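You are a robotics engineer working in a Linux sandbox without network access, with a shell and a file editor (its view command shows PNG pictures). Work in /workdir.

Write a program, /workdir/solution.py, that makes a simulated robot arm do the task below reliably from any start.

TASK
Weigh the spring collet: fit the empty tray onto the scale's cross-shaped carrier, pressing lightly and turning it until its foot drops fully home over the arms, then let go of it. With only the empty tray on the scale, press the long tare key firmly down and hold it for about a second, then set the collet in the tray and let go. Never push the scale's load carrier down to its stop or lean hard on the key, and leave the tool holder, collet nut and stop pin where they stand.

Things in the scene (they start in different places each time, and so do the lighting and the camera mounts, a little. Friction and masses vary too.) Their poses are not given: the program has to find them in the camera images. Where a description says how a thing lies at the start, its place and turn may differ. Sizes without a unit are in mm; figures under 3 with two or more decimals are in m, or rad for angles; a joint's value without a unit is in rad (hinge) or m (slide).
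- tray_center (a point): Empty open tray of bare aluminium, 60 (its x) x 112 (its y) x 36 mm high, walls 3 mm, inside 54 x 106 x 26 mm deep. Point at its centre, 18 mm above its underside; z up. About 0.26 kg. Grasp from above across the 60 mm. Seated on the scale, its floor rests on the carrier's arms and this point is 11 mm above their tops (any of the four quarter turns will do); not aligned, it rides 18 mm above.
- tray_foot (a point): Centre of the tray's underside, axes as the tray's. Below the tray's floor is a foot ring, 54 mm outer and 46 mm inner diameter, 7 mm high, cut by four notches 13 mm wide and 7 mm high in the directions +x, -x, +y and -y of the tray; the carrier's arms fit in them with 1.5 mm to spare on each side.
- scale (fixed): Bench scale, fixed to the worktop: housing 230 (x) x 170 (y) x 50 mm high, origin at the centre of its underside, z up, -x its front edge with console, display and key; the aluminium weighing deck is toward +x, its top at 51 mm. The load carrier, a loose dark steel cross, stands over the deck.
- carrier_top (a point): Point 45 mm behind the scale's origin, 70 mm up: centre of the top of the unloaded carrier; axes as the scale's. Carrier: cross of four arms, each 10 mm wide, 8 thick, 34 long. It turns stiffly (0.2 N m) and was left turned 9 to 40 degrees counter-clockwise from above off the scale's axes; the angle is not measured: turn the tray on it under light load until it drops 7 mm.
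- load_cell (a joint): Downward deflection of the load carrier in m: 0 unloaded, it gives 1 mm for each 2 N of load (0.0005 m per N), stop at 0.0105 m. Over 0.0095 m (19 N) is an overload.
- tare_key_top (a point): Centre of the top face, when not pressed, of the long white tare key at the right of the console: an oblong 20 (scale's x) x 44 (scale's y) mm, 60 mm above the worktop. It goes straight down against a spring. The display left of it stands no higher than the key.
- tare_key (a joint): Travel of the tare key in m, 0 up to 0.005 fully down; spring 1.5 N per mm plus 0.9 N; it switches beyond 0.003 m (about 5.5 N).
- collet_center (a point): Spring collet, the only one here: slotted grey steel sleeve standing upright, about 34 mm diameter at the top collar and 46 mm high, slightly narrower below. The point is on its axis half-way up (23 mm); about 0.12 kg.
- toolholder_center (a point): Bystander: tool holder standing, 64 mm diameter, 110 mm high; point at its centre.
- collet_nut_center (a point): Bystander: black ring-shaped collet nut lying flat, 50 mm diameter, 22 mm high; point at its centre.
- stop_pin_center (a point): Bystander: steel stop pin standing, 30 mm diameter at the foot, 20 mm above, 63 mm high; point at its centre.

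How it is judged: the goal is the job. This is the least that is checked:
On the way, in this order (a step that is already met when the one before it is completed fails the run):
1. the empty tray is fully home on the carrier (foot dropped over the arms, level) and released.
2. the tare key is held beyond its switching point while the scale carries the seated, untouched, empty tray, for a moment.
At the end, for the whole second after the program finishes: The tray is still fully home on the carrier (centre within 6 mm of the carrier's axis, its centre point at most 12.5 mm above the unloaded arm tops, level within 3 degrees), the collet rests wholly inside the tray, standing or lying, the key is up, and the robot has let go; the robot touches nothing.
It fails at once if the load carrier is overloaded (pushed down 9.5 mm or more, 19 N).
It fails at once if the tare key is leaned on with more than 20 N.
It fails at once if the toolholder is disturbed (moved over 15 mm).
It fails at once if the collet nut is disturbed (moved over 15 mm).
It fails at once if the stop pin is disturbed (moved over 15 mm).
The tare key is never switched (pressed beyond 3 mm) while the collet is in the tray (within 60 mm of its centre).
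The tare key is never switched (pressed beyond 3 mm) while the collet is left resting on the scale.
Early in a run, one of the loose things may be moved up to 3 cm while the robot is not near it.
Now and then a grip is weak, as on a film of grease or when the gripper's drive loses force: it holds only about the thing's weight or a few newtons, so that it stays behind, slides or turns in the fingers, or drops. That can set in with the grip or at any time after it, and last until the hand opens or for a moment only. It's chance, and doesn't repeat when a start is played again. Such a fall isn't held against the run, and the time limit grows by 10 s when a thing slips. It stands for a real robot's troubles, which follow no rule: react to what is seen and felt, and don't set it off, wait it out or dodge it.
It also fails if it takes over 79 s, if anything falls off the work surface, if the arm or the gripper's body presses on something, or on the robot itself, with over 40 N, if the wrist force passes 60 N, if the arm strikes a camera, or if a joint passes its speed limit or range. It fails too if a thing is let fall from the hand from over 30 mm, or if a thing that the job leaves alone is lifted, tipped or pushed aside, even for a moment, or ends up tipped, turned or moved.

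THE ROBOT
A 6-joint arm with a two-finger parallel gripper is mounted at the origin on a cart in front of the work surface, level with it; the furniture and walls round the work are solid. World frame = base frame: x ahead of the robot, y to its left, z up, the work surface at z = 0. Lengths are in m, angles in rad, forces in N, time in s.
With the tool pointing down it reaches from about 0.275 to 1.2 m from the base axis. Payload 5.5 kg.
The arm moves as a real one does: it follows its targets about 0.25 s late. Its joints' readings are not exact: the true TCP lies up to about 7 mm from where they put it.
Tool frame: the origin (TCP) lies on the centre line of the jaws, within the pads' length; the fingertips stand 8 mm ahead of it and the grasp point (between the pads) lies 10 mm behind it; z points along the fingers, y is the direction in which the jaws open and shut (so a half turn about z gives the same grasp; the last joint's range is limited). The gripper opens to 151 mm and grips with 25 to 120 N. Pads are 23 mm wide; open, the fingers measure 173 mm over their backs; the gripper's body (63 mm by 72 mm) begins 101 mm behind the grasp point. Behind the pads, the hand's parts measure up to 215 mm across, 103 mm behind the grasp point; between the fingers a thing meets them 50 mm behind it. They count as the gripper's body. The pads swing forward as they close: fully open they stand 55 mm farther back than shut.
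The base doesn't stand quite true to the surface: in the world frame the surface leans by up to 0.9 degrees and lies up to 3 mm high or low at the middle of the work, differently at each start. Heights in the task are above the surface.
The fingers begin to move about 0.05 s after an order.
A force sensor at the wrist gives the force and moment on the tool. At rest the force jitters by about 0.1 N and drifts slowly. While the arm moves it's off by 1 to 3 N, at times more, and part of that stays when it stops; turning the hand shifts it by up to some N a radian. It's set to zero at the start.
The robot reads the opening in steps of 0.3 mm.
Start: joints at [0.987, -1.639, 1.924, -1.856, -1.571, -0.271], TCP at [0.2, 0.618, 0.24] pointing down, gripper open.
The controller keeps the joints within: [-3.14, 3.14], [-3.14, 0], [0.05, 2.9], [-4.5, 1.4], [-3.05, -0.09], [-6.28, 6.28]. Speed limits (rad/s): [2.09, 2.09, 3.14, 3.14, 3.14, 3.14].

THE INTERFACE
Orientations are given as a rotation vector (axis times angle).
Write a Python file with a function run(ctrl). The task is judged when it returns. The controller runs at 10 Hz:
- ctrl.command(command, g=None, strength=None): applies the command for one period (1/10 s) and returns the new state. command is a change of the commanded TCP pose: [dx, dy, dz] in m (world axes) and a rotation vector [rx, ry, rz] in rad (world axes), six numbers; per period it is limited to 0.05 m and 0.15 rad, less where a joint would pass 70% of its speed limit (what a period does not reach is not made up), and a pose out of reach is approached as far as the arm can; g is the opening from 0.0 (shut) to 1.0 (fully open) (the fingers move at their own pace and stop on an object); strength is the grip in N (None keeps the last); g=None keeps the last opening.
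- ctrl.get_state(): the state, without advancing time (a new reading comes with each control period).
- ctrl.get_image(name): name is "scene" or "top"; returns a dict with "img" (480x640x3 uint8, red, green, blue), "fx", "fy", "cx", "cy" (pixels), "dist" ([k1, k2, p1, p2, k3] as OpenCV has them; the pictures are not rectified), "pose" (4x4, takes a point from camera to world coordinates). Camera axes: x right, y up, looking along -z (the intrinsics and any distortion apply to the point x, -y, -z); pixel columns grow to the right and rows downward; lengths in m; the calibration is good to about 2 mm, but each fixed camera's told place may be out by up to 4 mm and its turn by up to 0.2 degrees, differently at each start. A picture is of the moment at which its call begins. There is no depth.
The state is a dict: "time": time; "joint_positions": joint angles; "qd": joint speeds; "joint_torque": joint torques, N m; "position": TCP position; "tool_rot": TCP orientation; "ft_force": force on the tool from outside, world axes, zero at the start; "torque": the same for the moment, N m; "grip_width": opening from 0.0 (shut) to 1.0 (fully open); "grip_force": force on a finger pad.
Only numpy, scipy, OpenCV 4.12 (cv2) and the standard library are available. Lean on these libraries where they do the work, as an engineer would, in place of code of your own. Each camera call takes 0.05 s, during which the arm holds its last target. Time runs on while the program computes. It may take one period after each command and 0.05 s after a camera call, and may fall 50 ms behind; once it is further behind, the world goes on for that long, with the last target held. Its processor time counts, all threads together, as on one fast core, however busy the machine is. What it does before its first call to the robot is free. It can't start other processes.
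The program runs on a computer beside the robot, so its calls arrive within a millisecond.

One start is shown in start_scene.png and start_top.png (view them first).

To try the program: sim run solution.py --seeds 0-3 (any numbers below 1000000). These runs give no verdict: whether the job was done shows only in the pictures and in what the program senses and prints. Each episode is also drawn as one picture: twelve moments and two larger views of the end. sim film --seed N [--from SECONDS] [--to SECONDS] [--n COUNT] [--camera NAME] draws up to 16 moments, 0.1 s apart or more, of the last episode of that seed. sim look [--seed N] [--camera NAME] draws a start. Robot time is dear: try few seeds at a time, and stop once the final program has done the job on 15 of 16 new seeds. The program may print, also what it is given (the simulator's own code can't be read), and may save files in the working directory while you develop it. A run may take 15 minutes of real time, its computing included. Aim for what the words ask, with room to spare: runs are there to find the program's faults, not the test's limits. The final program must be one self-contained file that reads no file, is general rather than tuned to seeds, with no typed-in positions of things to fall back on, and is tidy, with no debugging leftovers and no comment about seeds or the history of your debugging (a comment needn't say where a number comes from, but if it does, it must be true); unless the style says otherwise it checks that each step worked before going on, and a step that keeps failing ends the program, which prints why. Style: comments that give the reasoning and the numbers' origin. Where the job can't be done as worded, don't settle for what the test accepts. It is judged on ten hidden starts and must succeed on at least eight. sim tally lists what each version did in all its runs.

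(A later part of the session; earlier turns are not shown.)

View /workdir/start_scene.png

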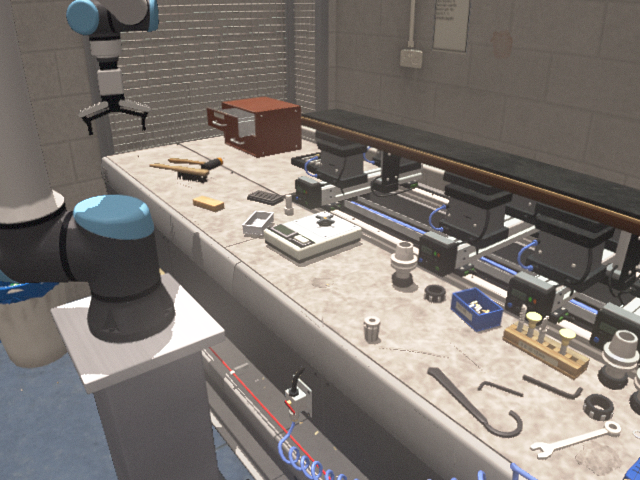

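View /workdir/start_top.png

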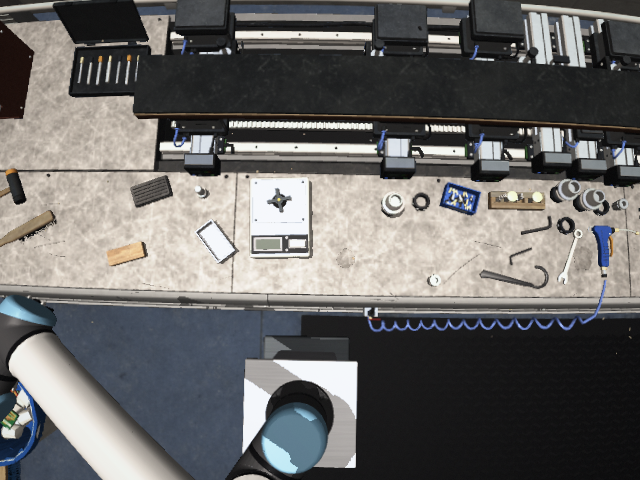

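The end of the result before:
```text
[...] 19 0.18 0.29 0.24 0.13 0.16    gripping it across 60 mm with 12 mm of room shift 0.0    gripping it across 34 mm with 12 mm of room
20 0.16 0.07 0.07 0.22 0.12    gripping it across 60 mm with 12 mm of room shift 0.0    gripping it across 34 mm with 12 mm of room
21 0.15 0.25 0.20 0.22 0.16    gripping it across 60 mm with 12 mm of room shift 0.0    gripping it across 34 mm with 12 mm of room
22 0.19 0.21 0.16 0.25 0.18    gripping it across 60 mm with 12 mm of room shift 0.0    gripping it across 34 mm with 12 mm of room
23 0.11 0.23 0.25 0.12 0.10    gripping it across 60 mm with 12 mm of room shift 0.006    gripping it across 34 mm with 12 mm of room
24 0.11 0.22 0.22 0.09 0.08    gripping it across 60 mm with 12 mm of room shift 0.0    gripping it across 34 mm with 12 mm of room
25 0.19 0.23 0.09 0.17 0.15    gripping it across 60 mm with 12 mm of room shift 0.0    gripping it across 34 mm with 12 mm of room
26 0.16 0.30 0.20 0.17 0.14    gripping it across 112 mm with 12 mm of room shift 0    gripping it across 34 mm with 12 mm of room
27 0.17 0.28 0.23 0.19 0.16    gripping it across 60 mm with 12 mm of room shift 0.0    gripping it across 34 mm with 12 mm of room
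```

```bash
cd /workdir; sim run solution.py --seeds 200-207
```

```text
seed 200: ran (56.48 s, 0.73 s of it while the program computed)
  peaks (forces smoothed over 0.04 s; joint_speed as a share of its limit): {'wrist_N': 12.8, 'joint_speed': 0.5}
  printed:
     13.7 s  carrier felt [4.5 1.4 7.1] mm from where it was seen
     15.7 s  tray at [0.525 0.279]: gripping it across 60 mm with 12 mm of room
     25.3 s  tray set on the carrier
     31.9 s  drop -3.4 degrees from the angle seen; the hand followed 7.4 mm down
     36.8 s  tray's floor felt 0.6 mm above its seated height
     42.6 s  tare key held 4.6 mm down
     43.3 s  collet at [ 0.532 -0.31 ]: gripping it across 34 mm with 5 mm of room
     53.4 s  collet let go -1.4 mm above the height expected
     55.1 s  collet seen standing in the tray
seed 201: ran (54.03 s, 0.48 s of it while the program computed)
  peaks (forces smoothed over 0.04 s; joint_speed as a share of its limit): {'wrist_N': 11.86, 'joint_speed': 0.5}
  printed:
     13.5 s  carrier felt [ 2.7 -2.9  3.5] mm from where it was seen
     15.2 s  tray at [0.437 0.267]: gripping it across 60 mm with 12 mm of room
     23.9 s  tray set on the carrier
     30.4 s  drop -3.4 degrees from the angle seen; the hand followed 7.0 mm down
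     35.3 s  tray's floor felt 0.1 mm above its seated height
     41.0 s  tare key held 4.2 mm down
     41.7 s  collet at [ 0.515 -0.251]: gripping it across 34 mm with 12 mm of room
     51.2 s  collet let go 1.1 mm above the height expected
     52.7 s  collet seen standing in the tray
seed 202: ran (56.88 s, 0.42 s of it while the program computed)
  peaks (forces smoothed over 0.04 s; joint_speed as a share of its limit): {'wrist_N': 11.01, 'joint_speed': 0.43}
  printed:
     13.7 s  carrier felt [ 0.6 -0.6  3.1] mm from where it was seen
     15.5 s  tray at [ 0.409 -0.398]: gripping it across 60 mm with 12 mm of room
     25.2 s  tray set on the carrier
     31.7 s  drop -3.4 degrees from the angle seen; the hand followed 7.2 mm down
     36.6 s  tray's floor felt 0.1 mm above its seated height
     42.1 s  tare key held 4.4 mm down
     43.4 s  collet at [0.442 0.383]: gripping it across 34 mm with 12 mm of room
     53.9 s  collet let go -3.7 mm above the height expected
     55.5 s  collet seen standing in the tray
seed 203: ran (56.13 s, 0.53 s of it while the program computed)
  peaks (forces smoothed over 0.04 s; joint_speed as a share of its limit): {'wrist_N': 12.54, 'joint_speed': 0.43}
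  printed:
     12.7 s  carrier felt [ 3.3 -6.9  7.5] mm from where it was seen
     14.7 s  tray at [ 0.471 -0.318]: gripping it across 60 mm with 12 mm of room
     24.7 s  tray set on the carrier
     31.3 s  drop -2.4 degrees from the angle seen; the hand followed 6.8 mm down
     36.2 s  tray's floor felt -0.1 mm above its seated height
     41.6 s  tare key held 4.3 mm down
     42.9 s  collet at [0.374 0.378]: gripping it across 34 mm with 12 mm of room
     53.2 s  collet let go 2.5 mm above the height expected
     54.8 s  collet seen standing in the tray
seed 204: ran (54.99 s, 0.74 s of it while the program computed)
  peaks (forces smoothed over 0.04 s; joint_speed as a share of its limit): {'wrist_N': 13.89, 'joint_speed': 0.49}
  printed:
     14.1 s  carrier felt [-0.9  0.9  7.1] mm from where it was seen
     15.5 s  tray at [0.554 0.269]: gripping it across 60 mm with 9 mm of room
     25.0 s  tray set on the carrier
     31.4 s  drop -4.4 degrees from the angle seen; the hand followed 6.9 mm down
     36.3 s  tray's floor felt 0.0 mm above its seated height
     41.9 s  tare key held 4.3 mm down
     42.3 s  collet at [ 0.525 -0.268]: gripping it across 34 mm with 12 mm of room
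     52.0 s  collet let go 0.2 mm above the height expected
     53.6 s  collet seen standing in the tray
seed 205: ran (55.84 s, 0.59 s of it while the program computed)
  peaks (forces smoothed over 0.04 s; joint_speed as a share of its limit): {'wrist_N': 12.99, 'joint_speed': 0.46}
  printed:
     13.6 s  carrier felt [ 3.3 -2.1  4.6] mm from where it was seen
     15.4 s  tray at [0.476 0.302]: gripping it across 60 mm with 12 mm of room
     25.2 s  tray set on the carrier
     31.7 s  drop -3.4 degrees from the angle seen; the hand followed 7.1 mm down
     36.7 s  tray's floor felt -0.1 mm above its seated height
     42.4 s  tare key held 4.4 mm down
     43.6 s  collet at [ 0.381 -0.271]: gripping it across 34 mm with 12 mm of room
     52.8 s  collet let go -0.6 mm above the height expected
     54.5 s  collet seen standing in the tray
seed 206: ran (58.12 s, 0.67 s of it while the program computed)
  peaks (forces smoothed over 0.04 s; joint_speed as a share of its limit): {'wrist_N': 13.84, 'joint_speed': 0.43}
  printed:
     14.2 s  carrier felt [ 4.5 -0.6  3.6] mm from where it was seen
     18.5 s  tray at [0.357 0.282]: gripping it across 60 mm with 12 mm of room
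     28.3 s  tray set on the carrier
     34.8 s  drop -3.4 degrees from the angle seen; the hand followed 7.0 mm down
     39.7 s  tray's floor felt 0.1 mm above its seated height
     45.2 s  tare key held 4.2 mm down
     46.1 s  collet at [ 0.487 -0.237]: gripping it across 34 mm with 12 mm of room
     55.2 s  collet let go 1.0 mm above the height expected
     56.8 s  collet seen standing in the tray
seed 207: ran (59.29 s, 0.54 s of it while the program computed)
  peaks (forces smoothed over 0.04 s; joint_speed as a share of its limit): {'wrist_N': 10.85, 'joint_speed': 0.43}
  printed:
     13.8 s  carrier felt [ 4.4 -0.7  6.3] mm from where it was seen
     18.2 s  tray at [0.427 0.339]: gripping it across 60 mm with 12 mm of room
     28.3 s  tray set on the carrier
     34.9 s  drop -3.4 degrees from the angle seen; the hand followed 7.0 mm down
     40.2 s  tray's floor felt 0.5 mm above its seated height
     45.4 s  tare key held 4.4 mm down
     46.0 s  collet at [ 0.394 -0.379]: gripping it across 34 mm with 12 mm of room
     56.3 s  collet let go -3.8 mm above the height expected
     57.9 s  collet seen standing in the tray
seed 200 drawn, picture: /workdir/pics/film_58_200.png
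seed 201 drawn, picture: /workdir/pics/film_58_201.png
seed 202 drawn, picture: /workdir/pics/film_58_202.png
seed 203 drawn, picture: /workdir/pics/film_58_203.png
seed 204 drawn, picture: /workdir/pics/film_58_204.png
seed 205 drawn, picture: /workdir/pics/film_58_205.png
seed 206 drawn, picture: /workdir/pics/film_58_206.png
seed 207 drawn, picture: /workdir/pics/film_58_207.png
8 run
```

View /workdir/pics/film_58_200.png

```bash
cd /workdir; sim run solution.py --seeds 208-215; sim tally
```

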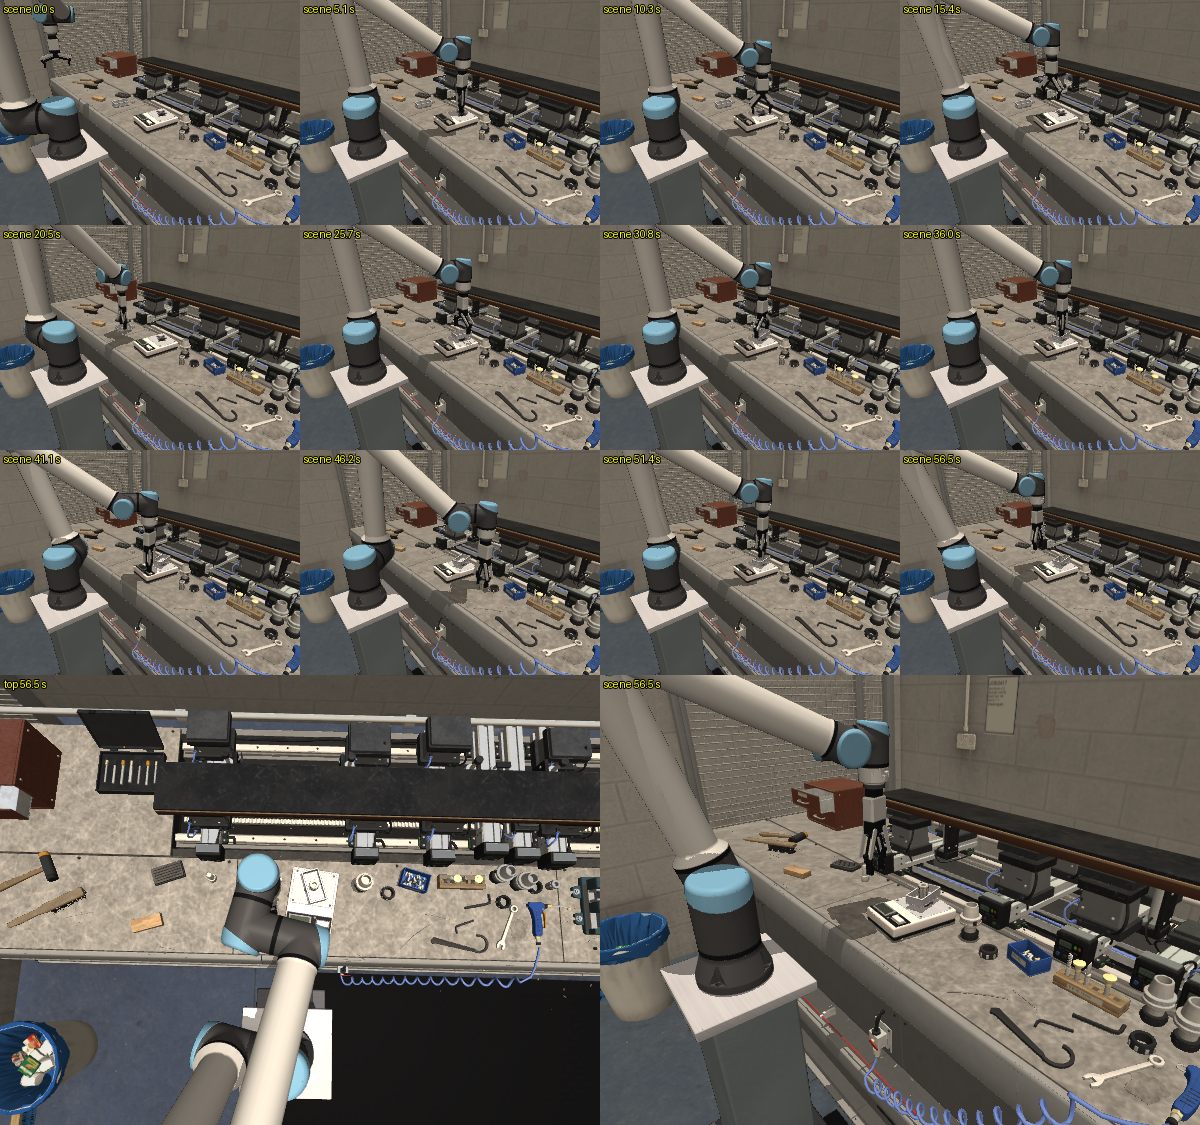

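```text
seed 208: ran (55.08 s, 0.53 s of it while the program computed)
  peaks (forces smoothed over 0.04 s; joint_speed as a share of its limit): {'wrist_N': 12.16, 'joint_speed': 0.43}
  printed:
     14.1 s  carrier felt [ 2.9 -2.1  5.1] mm from where it was seen
     15.1 s  tray at [0.514 0.263]: gripping it across 60 mm with 11 mm of room
     24.3 s  tray set on the carrier
     31.0 s  drop -2.4 degrees from the angle seen; the hand followed 7.0 mm down
     36.2 s  tray's floor felt 0.4 mm above its seated height
     41.6 s  tare key held 4.3 mm down
     42.7 s  collet at [ 0.376 -0.385]: gripping it across 34 mm with 12 mm of room
     52.2 s  collet let go 3.4 mm above the height expected
     53.7 s  collet seen standing in the tray
seed 209: ran (55.33 s, 0.38 s of it while the program computed)
  peaks (forces smoothed over 0.04 s; joint_speed as a share of its limit): {'wrist_N': 13.28, 'joint_speed': 0.45}
  printed:
     13.8 s  carrier felt [6.2 2.1 5.6] mm from where it was seen
     15.0 s  tray at [0.537 0.355]: gripping it across 60 mm with 12 mm of room
     24.6 s  tray set on the carrier
     31.1 s  drop -4.4 degrees from the angle seen; the hand followed 6.9 mm down
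     36.0 s  tray's floor felt -0.2 mm above its seated height
     41.4 s  tare key held 4.4 mm down
     42.2 s  collet at [ 0.412 -0.255]: gripping it across 34 mm with 12 mm of room
     52.4 s  collet let go -3.9 mm above the height expected
     54.0 s  collet seen standing in the tray
seed 210: ran (55.28 s, 0.33 s of it while the program computed)
  peaks (forces smoothed over 0.04 s; joint_speed as a share of its limit): {'wrist_N': 12.38, 'joint_speed': 0.43}
  printed:
     13.8 s  carrier felt [4.3 4.9 4. ] mm from where it was seen
     15.5 s  tray at [ 0.407 -0.387]: gripping it across 60 mm with 12 mm of room
     24.4 s  tray set on the carrier
     30.9 s  drop -3.4 degrees from the angle seen; the hand followed 6.8 mm down
     35.8 s  tray's floor felt -0.1 mm above its seated height
     41.1 s  tare key held 4.4 mm down
     42.3 s  collet at [0.538 0.343]: gripping it across 34 mm with 12 mm of room
     52.3 s  collet let go 0.8 mm above the height expected
     53.9 s  collet seen standing in the tray
seed 211: ran (54.77 s, 0.42 s of it while the program computed)
  peaks (forces smoothed over 0.04 s; joint_speed as a share of its limit): {'wrist_N': 13.38, 'joint_speed': 0.43}
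  printed:
     13.1 s  carrier felt [4.4 0.8 4.8] mm from where it was seen
     14.5 s  tray at [0.479 0.312]: gripping it across 60 mm with 12 mm of room
     23.7 s  tray set on the carrier
     30.6 s  drop -3.4 degrees from the angle seen; the hand followed 6.7 mm down
     35.9 s  tray's floor felt 0.3 mm above its seated height
     41.3 s  tare key held 4.2 mm down
     42.3 s  collet at [ 0.438 -0.198]: gripping it across 34 mm with 12 mm of room
     51.8 s  collet let go 0.2 mm above the height expected
     53.4 s  collet seen standing in the tray
seed 212: ran (56.01 s, 0.46 s of it while the program computed)
  peaks (forces smoothed over 0.04 s; joint_speed as a share of its limit): {'wrist_N': 12.11, 'joint_speed': 0.43}
  printed:
     13.4 s  carrier felt [ 0.7 -1.3  8.3] mm from where it was seen
     15.0 s  tray at [ 0.467 -0.283]: gripping it across 60 mm with 12 mm of room
     24.1 s  tray set on the carrier
     30.6 s  drop -3.4 degrees from the angle seen; the hand followed 7.1 mm down
     35.9 s  tray's floor felt 0.4 mm above its seated height
     41.4 s  tare key held 4.8 mm down
     42.9 s  collet at [0.397 0.435]: gripping it across 34 mm with 12 mm of room
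     53.1 s  collet let go 2.6 mm above the height expected
     54.7 s  collet seen standing in the tray
seed 213: ran (55.6 s, 0.55 s of it while the program computed)
  peaks (forces smoothed over 0.04 s; joint_speed as a share of its limit): {'wrist_N': 11.15, 'joint_speed': 0.43}
  printed:
     13.2 s  carrier felt [ 3.2 -2.9  6.1] mm from where it was seen
     14.9 s  tray at [0.506 0.361]: gripping it across 60 mm with 12 mm of room
     24.6 s  tray set on the carrier
     30.6 s  drop -2.4 degrees from the angle seen; the hand followed 1.6 mm down
     31.6 s  drag 1.3 degrees from the angle seen; the hand followed 1.5 mm down
     36.5 s  tray's floor felt 0.3 mm above its seated height
     42.0 s  tare key held 4.5 mm down
     42.9 s  collet at [ 0.476 -0.331]: gripping it across 34 mm with 12 mm of room
     52.5 s  collet let go -1.3 mm above the height expected
     54.2 s  collet seen standing in the tray
seed 214: ran (57.1 s, 0.45 s of it while the program computed)
  peaks (forces smoothed over 0.04 s; joint_speed as a share of its limit): {'wrist_N': 14.68, 'joint_speed': 0.53}
  printed:
     14.5 s  carrier felt [3.6 0.8 5.7] mm from where it was seen
     16.2 s  tray at [ 0.542 -0.22 ]: gripping it across 112 mm with 12 mm of room
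     25.6 s  tray set on the carrier
     32.3 s  drop -4.4 degrees from the angle seen; the hand followed 0.9 mm down
     37.0 s  tray's floor felt 0.3 mm above its seated height
     42.6 s  tare key held 4.3 mm down
     43.6 s  collet at [0.589 0.247]: gripping it across 34 mm with 12 mm of room
     54.0 s  collet let go -5.4 mm above the height expected
     55.8 s  collet seen standing in the tray
seed 215: ran (56.29 s, 0.54 s of it while the program computed)
  peaks (forces smoothed over 0.04 s; joint_speed as a share of its limit): {'wrist_N': 11.28, 'joint_speed': 0.43}
  printed:
     13.6 s  carrier felt [ 3.9 -3.6  3.9] mm from where it was seen
     15.6 s  tray at [ 0.436 -0.264]: gripping it across 60 mm with 12 mm of room
     24.6 s  tray set on the carrier
     31.2 s  drop -3.4 degrees from the angle seen; the hand followed 7.0 mm down
     36.5 s  tray's floor felt 0.3 mm above its seated height
     41.7 s  tare key held 4.2 mm down
     42.9 s  collet at [0.55  0.389]: gripping it across 34 mm with 12 mm of room
     53.2 s  collet let go -0.5 mm above the height expected
     54.9 s  collet seen standing in the tray
seed 208 drawn, picture: /workdir/pics/film_66_208.png
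seed 209 drawn, picture: /workdir/pics/film_66_209.png
seed 210 drawn, picture: /workdir/pics/film_66_210.png
seed 211 drawn, picture: /workdir/pics/film_66_211.png
seed 212 drawn, picture: /workdir/pics/film_66_212.png
seed 213 drawn, picture: /workdir/pics/film_66_213.png
seed 214 drawn, picture: /workdir/pics/film_66_214.png
seed 215 drawn, picture: /workdir/pics/film_66_215.png
8 run
version 1, grab.py: 4 runs, on seeds 0-3; peak wrist force 0 N, highest fall 0 mm, largest shift of a thing to be left alone 0 mm
version 2, grab.py: 24 runs, on seeds 4-27; peak wrist force 0 N, highest fall 0 mm, largest shift of a thing to be left alone 0 mm
version 3, ex1.py: 1 runs, on seeds 3; peak wrist force 60 N, highest fall 0 mm, largest shift of a thing to be left alone 0 mm
version 4, ex1.py: 1 runs, on seeds 3; peak wrist force 22 N, highest fall 0 mm, largest shift of a thing to be left alone 0 mm
version 5, dev.py: 1 runs, on seeds 3; peak wrist force 14 N, highest fall 0 mm, largest shift of a thing to be left alone 0 mm
version 6, dev.py: 3 runs, on seeds 20,22,26; peak wrist force 32 N, highest fall 0 mm, largest shift of a thing to be left alone 0 mm
version 7, dev2.py: 4 runs, on seeds 5,10-11,20; peak wrist force 53 N, highest fall 11 mm, largest shift of a thing to be left alone 0 mm
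version 8, dev.py: 4 runs, on seeds 15,20,26-27; peak wrist force 15 N, highest fall 5 mm, largest shift of a thing to be left alone 0 mm
version 9, dev.py: 4 runs, on seeds 10,15,26-27; peak wrist force 15 N, highest fall 70 mm, largest shift of a thing to be left alone 0 mm
version 10, dev.py: 4 runs, on seeds 5,10,26,100; peak wrist force 16 N, highest fall 96 mm, largest shift of a thing to be left alone 0 mm
version 11, solution.py as it stands: 16 runs, on seeds 200-215; peak wrist force 15 N, highest fall 0 mm, largest shift of a thing to be left alone 0 mm
```

```bash
cd /workdir; python3 - <<'E'
import cv2,glob,numpy as np
o=[]
for s in range(200,216):
    im=cv2.imread(glob.glob('pics/film_*_%d.png'%s)[0])
    a=cv2.resize(im[840:950,220:380],None,fx=2.8,fy=2.8,interpolation=cv2.INTER_CUBIC);b=cv2.resize(im[850:960,830:990],None,fx=2.8,fy=2.8,interpolation=cv2.INTER_CUBIC)
    t=np.hstack([a,b]);cv2.putText(t,str(s),(5,25),0,0.8,(0,255,255),2);o.append(t)
cv2.imwrite('t.png',np.vstack([np.hstack(o[i:i+2]) for i in range(0,8,2)]));cv2.imwrite('s.png',np.vstack([np.hstack(o[i:i+2]) for i in range(8,16,2)]))
E
sed -n '/- the arm$/,$p' solution.py | head -420
```

View /workdir/t.png

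View /workdir/s.png

```text
# ---------------------------------------------------------------------------------- the arm

PERIOD = 0.1
FULL_OPENING = 151 * MM
FINGER_LINK = 79.3 * MM         # the link that swings a pad 55 mm back at 75.5 mm out
PAD_SIZE = np.array([23, 11]) * MM
SENSOR_LEVER = 0.35             # fingertip to force sensor, measured as moment over side force
SIDE_STIFFNESS = 11 / MM        # of the hand pushed sideways at its fingertips, measured
INNER_RADIUS = 0.355
GRIP = 40                       # ample for 2.6 N; more would only press the thing into the bench


def tip_reach(opening):
    """How far the fingertips stand below the TCP at this opening."""
    return 8 * MM - FINGER_LINK + np.sqrt(FINGER_LINK ** 2 - (opening / 2) ** 2)


class Arm:
    """The arm with its tool pointing down. A pose is (x, y, z, yaw); the jaws lie across yaw."""

    def __init__(self, ctrl):
        self.ctrl = ctrl
        self.state = ctrl.get_state()
        self.target = np.append(self.state["position"], self.wrapped_yaw())
        self.opening = FULL_OPENING
        self.held_width = self.held_force = None

    def wrapped_yaw(self):
        x_axis = Rotation.from_rotvec(self.state["tool_rot"]).apply([1, 0, 0])
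        return np.arctan2(x_axis[1], x_axis[0])

    @property
    def pose(self):
        lag = (self.wrapped_yaw() - self.target[3] + np.pi) % (2 * np.pi) - np.pi
        return np.append(self.state["position"], self.target[3] + lag)

    @property
    def width(self):
        return self.state["grip_width"] * FULL_OPENING

    @property
    def pads_loaded(self):
        """The pads' own reading, which keeps the wrist sensor's noise from passing for a touch."""
        return self.state["grip_force"] > 0.2

    @property
    def weak(self):
        """Whether the squeeze has fallen off since the thing was gripped."""
        return self.state["grip_force"] < 0.6 * self.held_force

    def load(self):
        """Side forces x and y, upward force, and moment about the vertical.

        The side forces come from the moments, which thanks to the long lever are far quieter
        than the force readings.
        """
        mx, my, mz = self.state["torque"]
        return np.array([-my / SENSOR_LEVER, mx / SENSOR_LEVER, self.state["ft_force"][2], mz])

    def resting_load(self):
        """A fresh zero for load(): the sensor keeps part of its error after every move."""
        readings = [self.load()]
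        for _ in range(2):
            self.step()
            readings.append(self.load())
        return np.mean(readings, axis=0)

    def nearest_yaw(self, yaw, symmetry):
        """The equivalent yaw that takes the least turning, well within the last joint's range."""
        options = yaw + symmetry * np.arange(-12, 13)
        options = options[np.abs(options) < 4.0]
        return options[np.abs(options - self.target[3]).argmin()]

    def step(self, target=None):
        """One control period. Raises Slipped once the jaws run on past what they held."""
        target = self.target if target is None else np.array(target, float)
        dx, dy, dz, dyaw = target - self.target
        self.state = self.ctrl.command([dx, dy, dz, 0, 0, dyaw], self.opening / FULL_OPENING, GRIP)
        self.target = target
        empty = self.state["grip_force"] < 1 or self.width < 2 * MM
        if self.held_width is not None and self.width < self.held_width - 8 * MM and empty:
            self.held_width = None
            raise Slipped("it slid out of the fingers")

    def move(self, xy=None, z=None, yaw=None, speed=0.4, settle=None, bump=None):
        """Move on a trapezoid speed profile; what is not given stays.

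        settle: then wait until the lagging arm is this close. bump: give up, and return False,
        when the upward force has risen by this much.

        The controller drops whatever would take a joint past 70% of its limit, which would falsify
        self.target. So the path is bowed to stay INNER_RADIUS from the base, where 0.4 m/s turns
        the base joint at 1.3 rad/s, and base and tool together turn at 2 rad/s at most.
        """
        start, goal = self.target, self.target.copy()
        for index, value in ((slice(2), xy), (2, z), (3, yaw)):
            if value is not None:
                goal[index] = value
        length, angle = np.linalg.norm((goal - start)[:3]) + 1e-9, abs(goal[3] - start[3]) + 1e-9
        top = min(speed / length, 1.45 / angle, 2.0 / (angle + length * 1.3 / 0.4)) * PERIOD
        ramp = min(1.0 / length, 6.0 / angle) * PERIOD ** 2
        shares = np.zeros(0)
        while shares.sum() < 1:
            count = np.arange(1, len(shares) + 2)
            shares = np.minimum(top, ramp * np.minimum(count, count[::-1]))
        fractions = list(np.cumsum(shares) / shares.sum())
        inner = min(INNER_RADIUS, np.linalg.norm(start[:2]), np.linalg.norm(goal[:2]))
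        free = self.load()[2]
        for index, fraction in enumerate(fractions + [1.0] * (15 if settle else 0)):
            error = np.abs(self.pose - goal) * (1, 1, 1, 0.06)   # yaw as seen at the tray's corner
            if index >= len(fractions) and error.max() < settle:
                break
            target = start + fraction * (goal - start)
            target[:2] *= max(1, inner / np.linalg.norm(target[:2]))
            self.step(target)
            if bump is not None and self.pads_loaded and self.load()[2] - free > bump:
                self.step(self.pose + (0, 0, 3 * MM, 0))
                return False
        return True

    def open(self, opening, wait=True):
        self.opening, self.held_width = opening, None
        for _ in range(15 if wait else 0):
            if abs(self.width - opening) < 1 * MM:
                break
            self.step()

    def grip(self, width):
        """Close on a thing of this width that is standing on something; a limp grip is redone.

        Under load the opening reads up to 5 mm off the thing's true width.
        """
        for _ in range(3):
            self.opening, still = 0.0, 0
            for _ in range(15):
                before = self.width
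                self.step()
                still = still + 1 if abs(self.width - before) < 0.4 * MM else 0
                if still == 2:
                    break
            if abs(self.width - width) > 8 * MM:
                raise Slipped(f"the jaws closed to {self.width / MM:.0f} mm, not {width / MM:.0f}")
            if self.state["grip_force"] > 0.75 * GRIP:
                self.held_width, self.held_force = self.width, self.state["grip_force"]
                return
            self.open(width + 12 * MM)
        raise Slipped("the jaws keep gripping without force")

    def press(self, force, spring, lowest, zero, speed=15 * MM, hold=0.0, yielding=False):
        """Go down onto something sprung until it pushes back with force, and stay for hold s.

        Returns the TCP height at which the spring would give no force, or None if lowest is
        reached first. Once in touch, the target is set from the measured height and force
        together, so the arm's lag cannot make it overshoot. yielding also gives way sideways.
        """
        heights = []
        for _ in range(80):
            pose, load, target = self.pose, self.load() - zero, self.target.copy()
            touching = self.pads_loaded and load[2] > 1.2
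            excess = min((load[2] - force) / spring, 0.6 * MM)
            if touching and abs(load[2] - force) < (1.5 if heights else 0.8):
                heights.append(pose[2] + load[2] / spring)
                if len(heights) > 1 + hold / PERIOD:
                    return np.mean(heights[-3:])
            else:
                heights = []
            if pose[2] < lowest:
                break
            if len(heights) > 3:
                target[2] += 0.2 * excess    # trims out what the joints' friction withholds
            elif touching:
                target[2] = max(target[2] - speed * PERIOD, pose[2] + excess)
            else:
                target[2] -= speed * PERIOD
            if yielding and np.linalg.norm(load[:2]) > 1.5:
                target[:2] = pose[:2] + load[:2] / SIDE_STIFFNESS
            if yielding and abs(load[3]) > 0.1:
                target[3] = pose[3] + np.sign(load[3]) * 0.7 * DEG
            self.step(target)
        self.step(np.append(self.target[:2], (self.pose[2], self.target[3])))
        return None

    def feel_sideways(self, direction, reach):
        """Creep until a finger meets something rigid; returns the TCP's xy at first touch."""
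        zero, stride = self.resting_load(), 0.9 * MM     # a stride too far makes 10 N at most

        def push():
            return -(self.load() - zero)[:2] @ direction

        for _ in range(int(reach / stride)):
            self.step(self.target + np.append(stride * direction, (0, 0)))
            if push() > 1.0:
                break
        else:
            return None
        # The stiffness is only roughly known, so the lightest touch gives the best estimate.
        touches = [(push(), self.pose[:2])]
        away = np.append(self.pose[:2] - (push() / SIDE_STIFFNESS + 0.5 * MM) * direction,
                         self.target[2:])
        for _ in range(3):
            self.step(away)
            if push() > 0.5:
                touches.append((push(), self.pose[:2]))
        force, xy = min(touches, key=lambda touch: touch[0])
        return xy - force / SIDE_STIFFNESS * direction


def sight_margin(eye, tcp_xy, tcp_z, xy):
    """How far from xy the arm's outline stays in the top picture, for TCP places (n, 2).

    The wrist and forearm are taken as a chain of 65 mm spheres; the link lengths are those that
    reproduce the start pose from its joint angles.
    """
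    radius = np.linalg.norm(tcp_xy, axis=1)
    base = np.arctan2(tcp_xy[:, 1], tcp_xy[:, 0]) - np.arcsin(0.174 / radius)
    ahead, left = heading(base).T, heading(base + QUARTER).T
    wrist = tcp_z + 0.39
    chain = [(tcp_xy, tcp_z), (tcp_xy, wrist), (tcp_xy - 0.12 * ahead, wrist),
             (tcp_xy - 0.12 * ahead - 0.15 * left, wrist), (0.05 * ahead + 0.04 * left, 0.79)]
    margins = []
    for ((a, za), (b, zb)), share in product(zip(chain, chain[1:]), np.linspace(0, 1, 7)):
        enlarged = eye[2] / (eye[2] - za - share * (zb - za))
        seen = eye[:2] + (a + share * (b - a) - eye[:2]) * enlarged
        margins.append(np.linalg.norm(seen - xy, axis=1) - 65 * MM * enlarged)
    return np.min(margins, axis=0)


def hand_clearance(obstacles, xy, yaw, tip_z, opening):
    """Least gap between the hand and obstacles, given as rows (x, y, radius, height).

    The bare pads are 40 mm long in the pictures. Above them the knuckles slope out to the links,
    which stand 32 mm beyond the pads' faces (215 mm across when open 151).
    """
    local = rotate(obstacles[:, :2] - xy, -yaw)
    tiers = [(box_distance(np.abs(local) - (0, (opening + PAD_SIZE[1]) / 2), PAD_SIZE), 0),
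             (box_distance(local, (40 * MM, opening + 44 * MM)), 40 * MM),
             (box_distance(local, (63 * MM, opening + 64 * MM)), 50 * MM)]
    return min(np.maximum(gap - obstacles[:, 2], tip_z + above - obstacles[:, 3]).min()
               for gap, above in tiers)


# ---------------------------------------------------------------------------------- the job

TIME_LIMIT = 79
TRAVEL_Z = 0.14                 # TCP height at which shut fingers clear the tool holder by 22 mm
LIGHT_LOAD = 5.0                # a quarter of the overload; too little drag to turn the carrier
SEATED_FLOOR = CARRIER_TOP - FOOT_HEIGHT + TRAY_FLOOR
SEATED_RIM = CARRIER_TOP - FOOT_HEIGHT + TRAY_TOP
WIDTH, LENGTH = 0, 1            # the tray's axes, as indices of TRAY_SIZE
# Openings round the tray on the carrier. The wide one also swings the pads up over its ends.
ROOMY_OPENING = (96 * MM, 134 * MM)
# Things as stacks of (radius, height); the shoulders' heights are read from the pictures.
PROFILES = {
    "tool holder": [(32 * MM, 75 * MM), (24 * MM, 110 * MM)],
    "collet nut": [(25 * MM, 22 * MM)],
    "collet": [(17 * MM, 46 * MM)],
    "stop pin": [(15 * MM, 28 * MM), (10 * MM, 63 * MM)],
}
# Least scores that count as found: each lies between those of true and of false matches in
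# test pictures.
ON_BENCH = {"tray": 0.68, "tool holder": 0.47, "collet nut": 0.6, "collet": 0.6, "stop pin": 0.73}
TRAY_ON_SCALE, COLLET_ON_SCALE, COLLET_LYING = 0.25, 0.3, 0.23

# One way to take hold of a thing. shift: from its centre, along the hand's x. cost: how much
# room, in m, another way must lose before this one is preferred.
Grasp = namedtuple("Grasp", "yaw width tip_z shift cost")


class Job:
    def __init__(self, ctrl):
        self.ctrl = ctrl
        self.arm = Arm(ctrl)
        self.start_pose = self.arm.target.copy()
        self.correction = np.zeros(2)     # added to what is seen, it gives the arm's coordinates
        self.surface_z = 0.0              # the worktop's height in the arm's coordinates
        self.first_view = self.look()
        self.scale = find_scale(self.first_view)
        self.places = {}                  # where each loose thing was last seen
        self.clutter = np.zeros((0, 2))
        self.tray_yaw = None              # of the tray on the carrier

    def say(self, text):
        print(f"{self.arm.state['time']:5.1f} s  {text}")

    def tcp_z(self, tip_z, opening):
        """TCP height that puts the fingertips tip_z above the worktop."""
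        return self.surface_z + tip_z + tip_reach(opening)

    def rise(self):
        self.arm.move(z=max(self.arm.target[2], self.surface_z + TRAVEL_Z))

    def back_off(self, name, reason):
        """After a slip: part the jaws just enough to be free of the thing, and go up."""
        self.say(f"{name}: {reason}")
        self.arm.open(min(self.arm.width + 16 * MM, FULL_OPENING))
        self.rise()

    # -------- looking

    def look(self):
        return View(self.ctrl.get_image("top"), self.correction)

    def look_at(self, xy, margin):
        """A picture from the handiest place at which the arm hides nothing within margin of xy."""
        spots = grid((0.46, 0), (0.12, 0.56), 0.02).reshape(-1, 2)
        spots = np.vstack([self.arm.target[:2], spots[np.linalg.norm(spots, axis=1) > 0.38]])
        hidden = np.maximum(margin - sight_margin(self.first_view.eye, spots, TRAVEL_Z, xy), 0)
        way = np.linalg.norm(spots - spots[0], axis=1) + 1.2 * np.linalg.norm(spots - xy, axis=1)
        self.rise()
        self.arm.move(spots[(way + 100 * hidden).argmin()], settle=10 * MM)
        return self.look()

    def overview(self):
        """The whole bench from the start pose, and a View of what differs from the first picture.

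        There the arm hides nothing and casts the shadow that it did at first.
        """
        arm, pose = self.arm, self.start_pose
        self.rise()
        arm.open(FULL_OPENING, wait=False)
        arm.move(pose[:2], pose[2], arm.nearest_yaw(pose[3], np.pi), settle=2 * MM)
        view = self.look()
        self.refresh(view, BYSTANDER_SHAPES)
        return view, View(view.shot, self.correction, before=self.first_view)

    def from_scale(self, xy):
        return box_distance(rotate(xy - self.scale.centre, -self.scale.yaw), SCALE_SIZE)

    def from_tray(self, xy):
        tray = self.places["tray"]
        return box_distance(rotate(xy - tray.xy, -tray.yaw), TRAY_SIZE)

    def free_for(self, name):
        """Test for places on the bench where a thing would not overlap another known one."""
        def allowed(xy):
            if name == "tray":
                return self.from_scale(xy) > TRAY_SIZE[WIDTH] / 2 - 5 * MM
            free = (self.from_scale(xy) > 15 * MM) & (self.from_tray(xy) > 12 * MM)
            for other in (PROFILES.keys() & self.places.keys()) - {name}:
                distance = np.linalg.norm(xy - self.places[other].xy, axis=-1)
                free &= distance > PROFILES[other][0][0] + 10 * MM
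            return free
        return allowed

    def find_on_bench(self, view, name, centre, reach):
        """The best match for a thing standing upright on the bench."""
        if name == "tray":
            return view.find(tray_shape(0), centre, reach, self.free_for(name), ALL_YAWS)
        shape = collet_shape(0) if name == "collet" else BYSTANDER_SHAPES[name]
        return view.find(shape, centre, reach, self.free_for(name))

    def survey(self):
        """Find every loose thing in the first picture, the most distinctive first.

        What stood in the arm's shadow then is sought again now that the arm is elsewhere.
        """
        for name, least in ON_BENCH.items():
            found = self.find_on_bench(self.first_view, name, *BENCH)
            if found.score < least:
                again = self.find_on_bench(self.look(), name, *BENCH)
                found = again if again.score >= least else found
            self.places[name] = found
        clutter = self.first_view.coloured_clutter()
        self.clutter = clutter[self.from_scale(clutter) > 10 * MM]

    def refresh(self, view, names):
        """Find things anew, as any may have been moved 3 cm; False if one is not clearly seen."""
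        all_seen = True
        for name in names:
            found = self.find_on_bench(view, name, self.places[name].xy, 34 * MM)
            if found.score >= ON_BENCH[name]:
                self.places[name] = found
            else:
                all_seen = False
        return all_seen

    def look_again(self, name, margin):
        """Check a thing and its close neighbours just before the grasp; False if in doubt."""
        xy = self.places[name].xy
        view = self.look_at(xy, margin)
        for _ in range(5):
            found = self.find_on_bench(view, name, xy, 60 * MM)
            if found.score < ON_BENCH[name]:
                break
            if np.linalg.norm(found.xy - xy) < 3 * MM:
                self.places[name] = found
                return self.refresh(view, [other for other in PROFILES if other != name and
                                           np.linalg.norm(self.places[other].xy - xy) < margin])
            # It has been moved, so make sure that it has come to rest.
            xy = found.xy
            self.arm.step()
            self.arm.step()
            view = self.look()
        return False

    def has_left(self, name):
        """Whether a thing that slipped is to be sought elsewhere than upright where it stood."""
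        place = self.places[name]
        carried = np.linalg.norm(self.arm.pose[:2] - place.xy) > 30 * MM
        return carried or place.lying or place.base > 0

    def obstacles(self, skip):
        """Rows (x, y, radius, height) for all that stands on the bench except skip."""
        scale, tray = self.scale, self.places["tray"]
        rows = [(*self.places[name].xy, *part)
                for name in PROFILES if name != skip for part in PROFILES[name]]
        rows += [(*xy, 3 * MM, 45 * MM) for xy in self.clutter]
        rows += [(*scale.carrier, CARRIER_ARM, CARRIER_TOP), (*scale.key, 24 * MM, KEY_TOP)]
        boxes = [(scale.centre, scale.yaw, SCALE_SIZE, DECK_TOP)]
        if skip != "tray":
            boxes.append((tray.xy, tray.yaw, TRAY_SIZE, tray.base + TRAY_TOP))
        for centre, yaw, size, height in boxes:
            border = rotate(rectangle(0, size).points[::5], yaw) + centre
            rows += [(*xy, 0, height) for xy in border]
        return np.array(rows)

    # -------- the carrier

    def feel_carrier(self):
        """Touch the carrier's top and two arm tips, and correct the camera by the result."""
```

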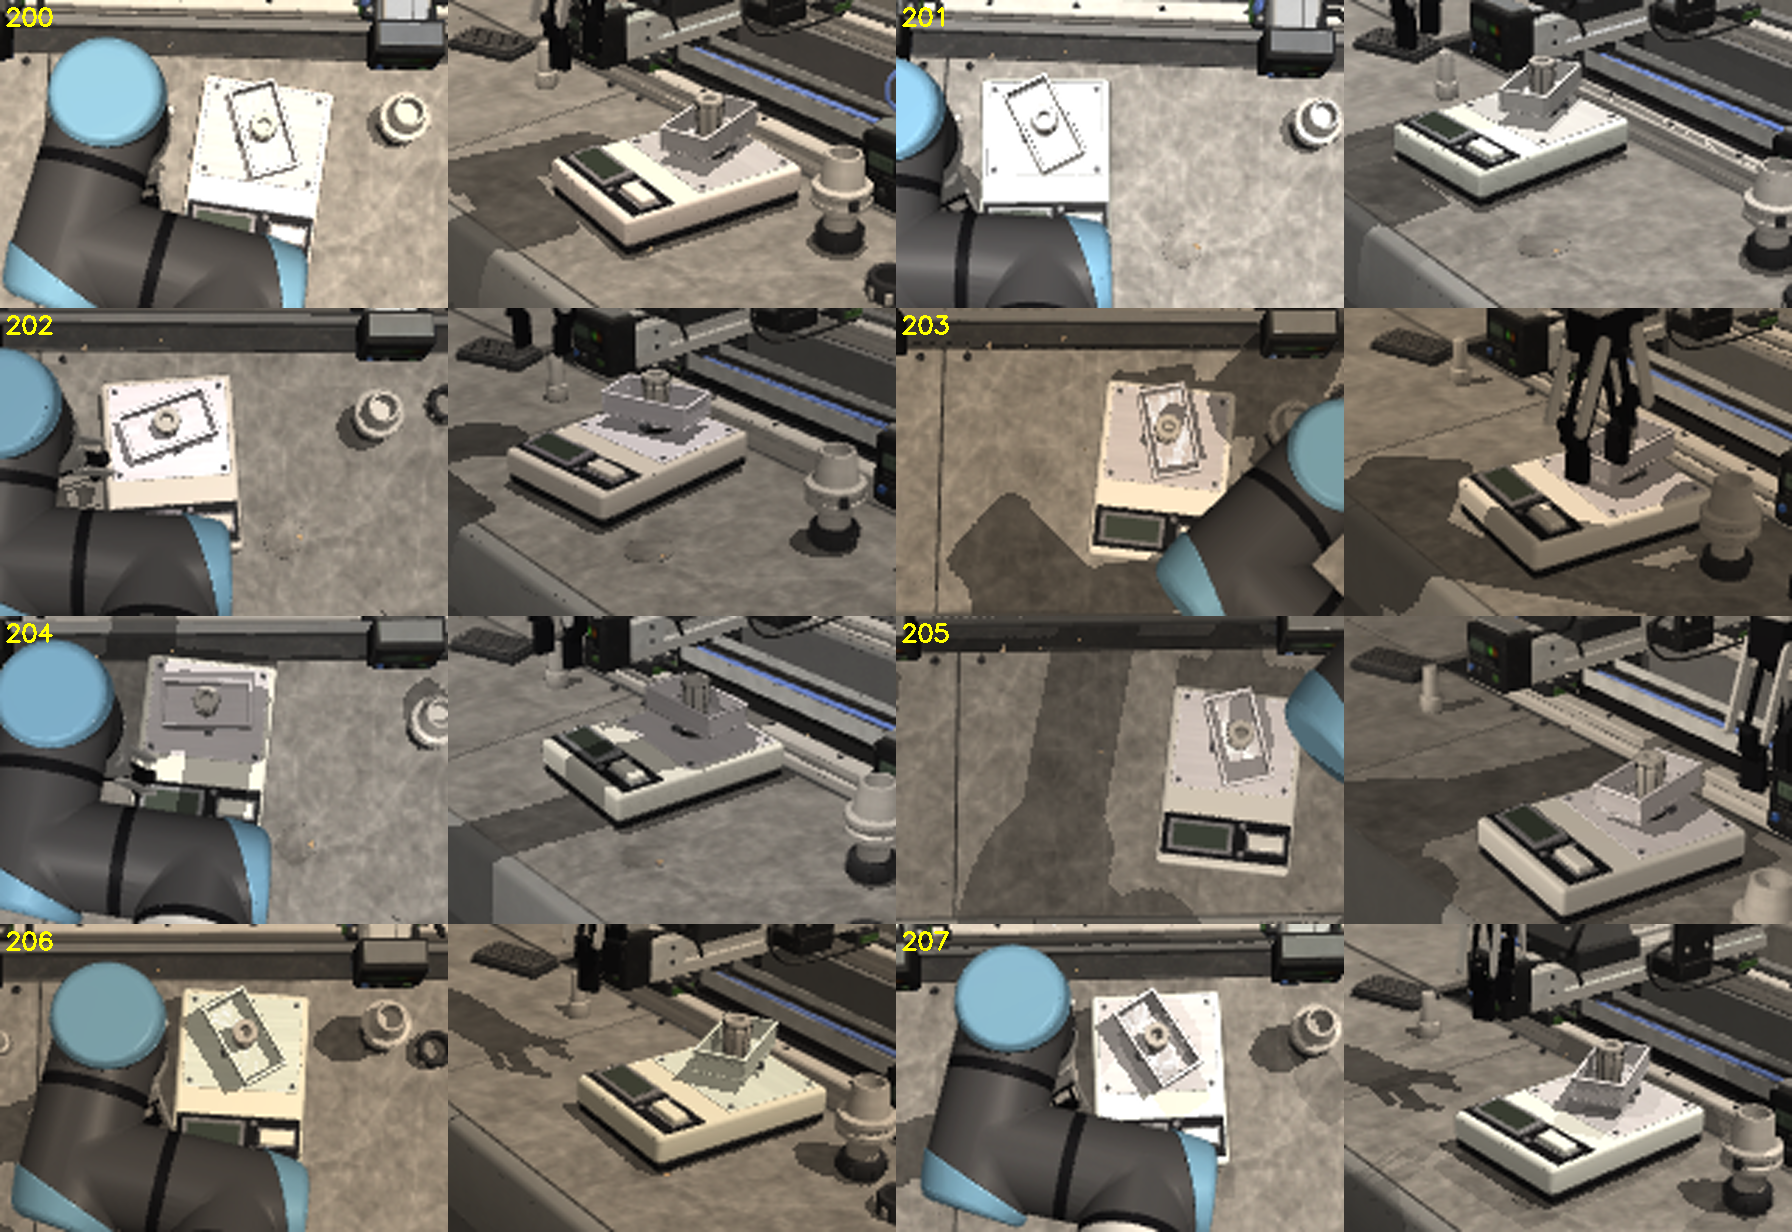

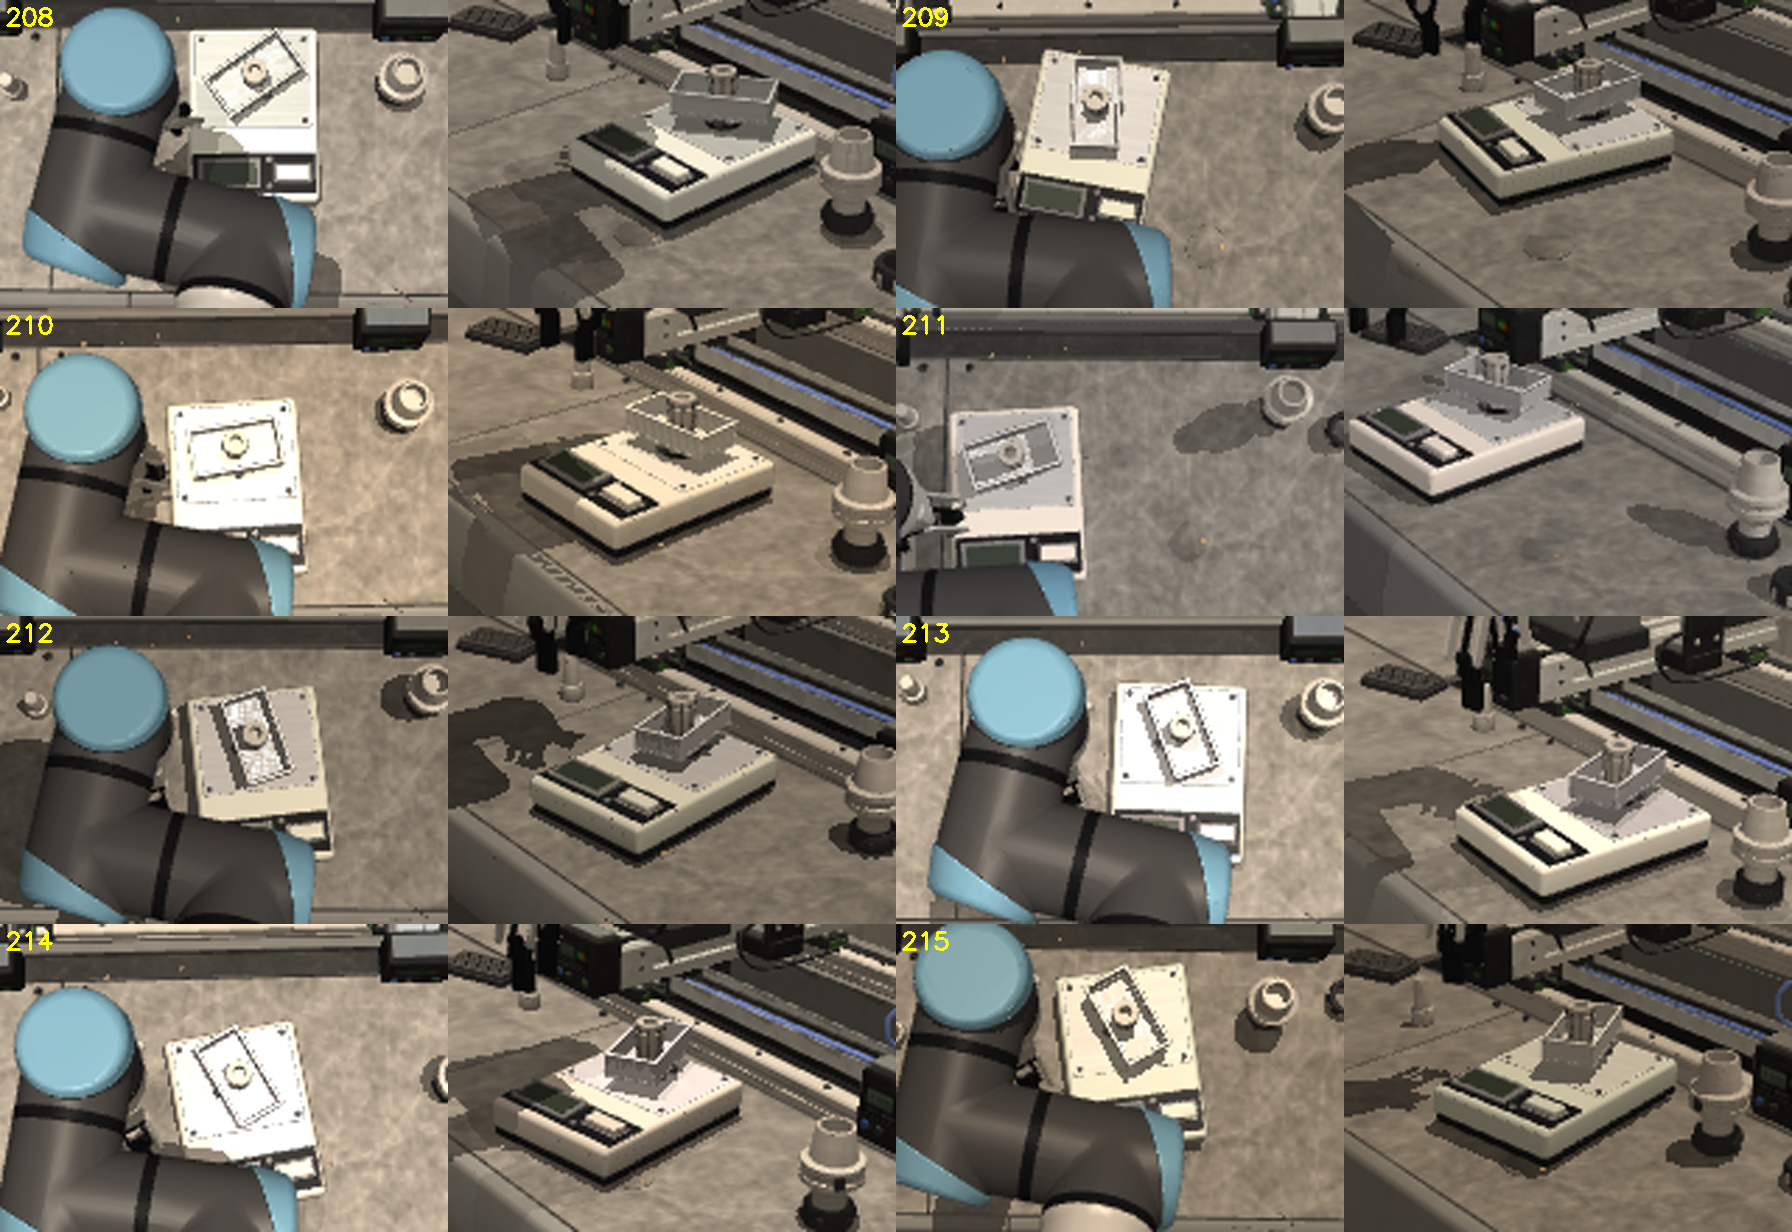

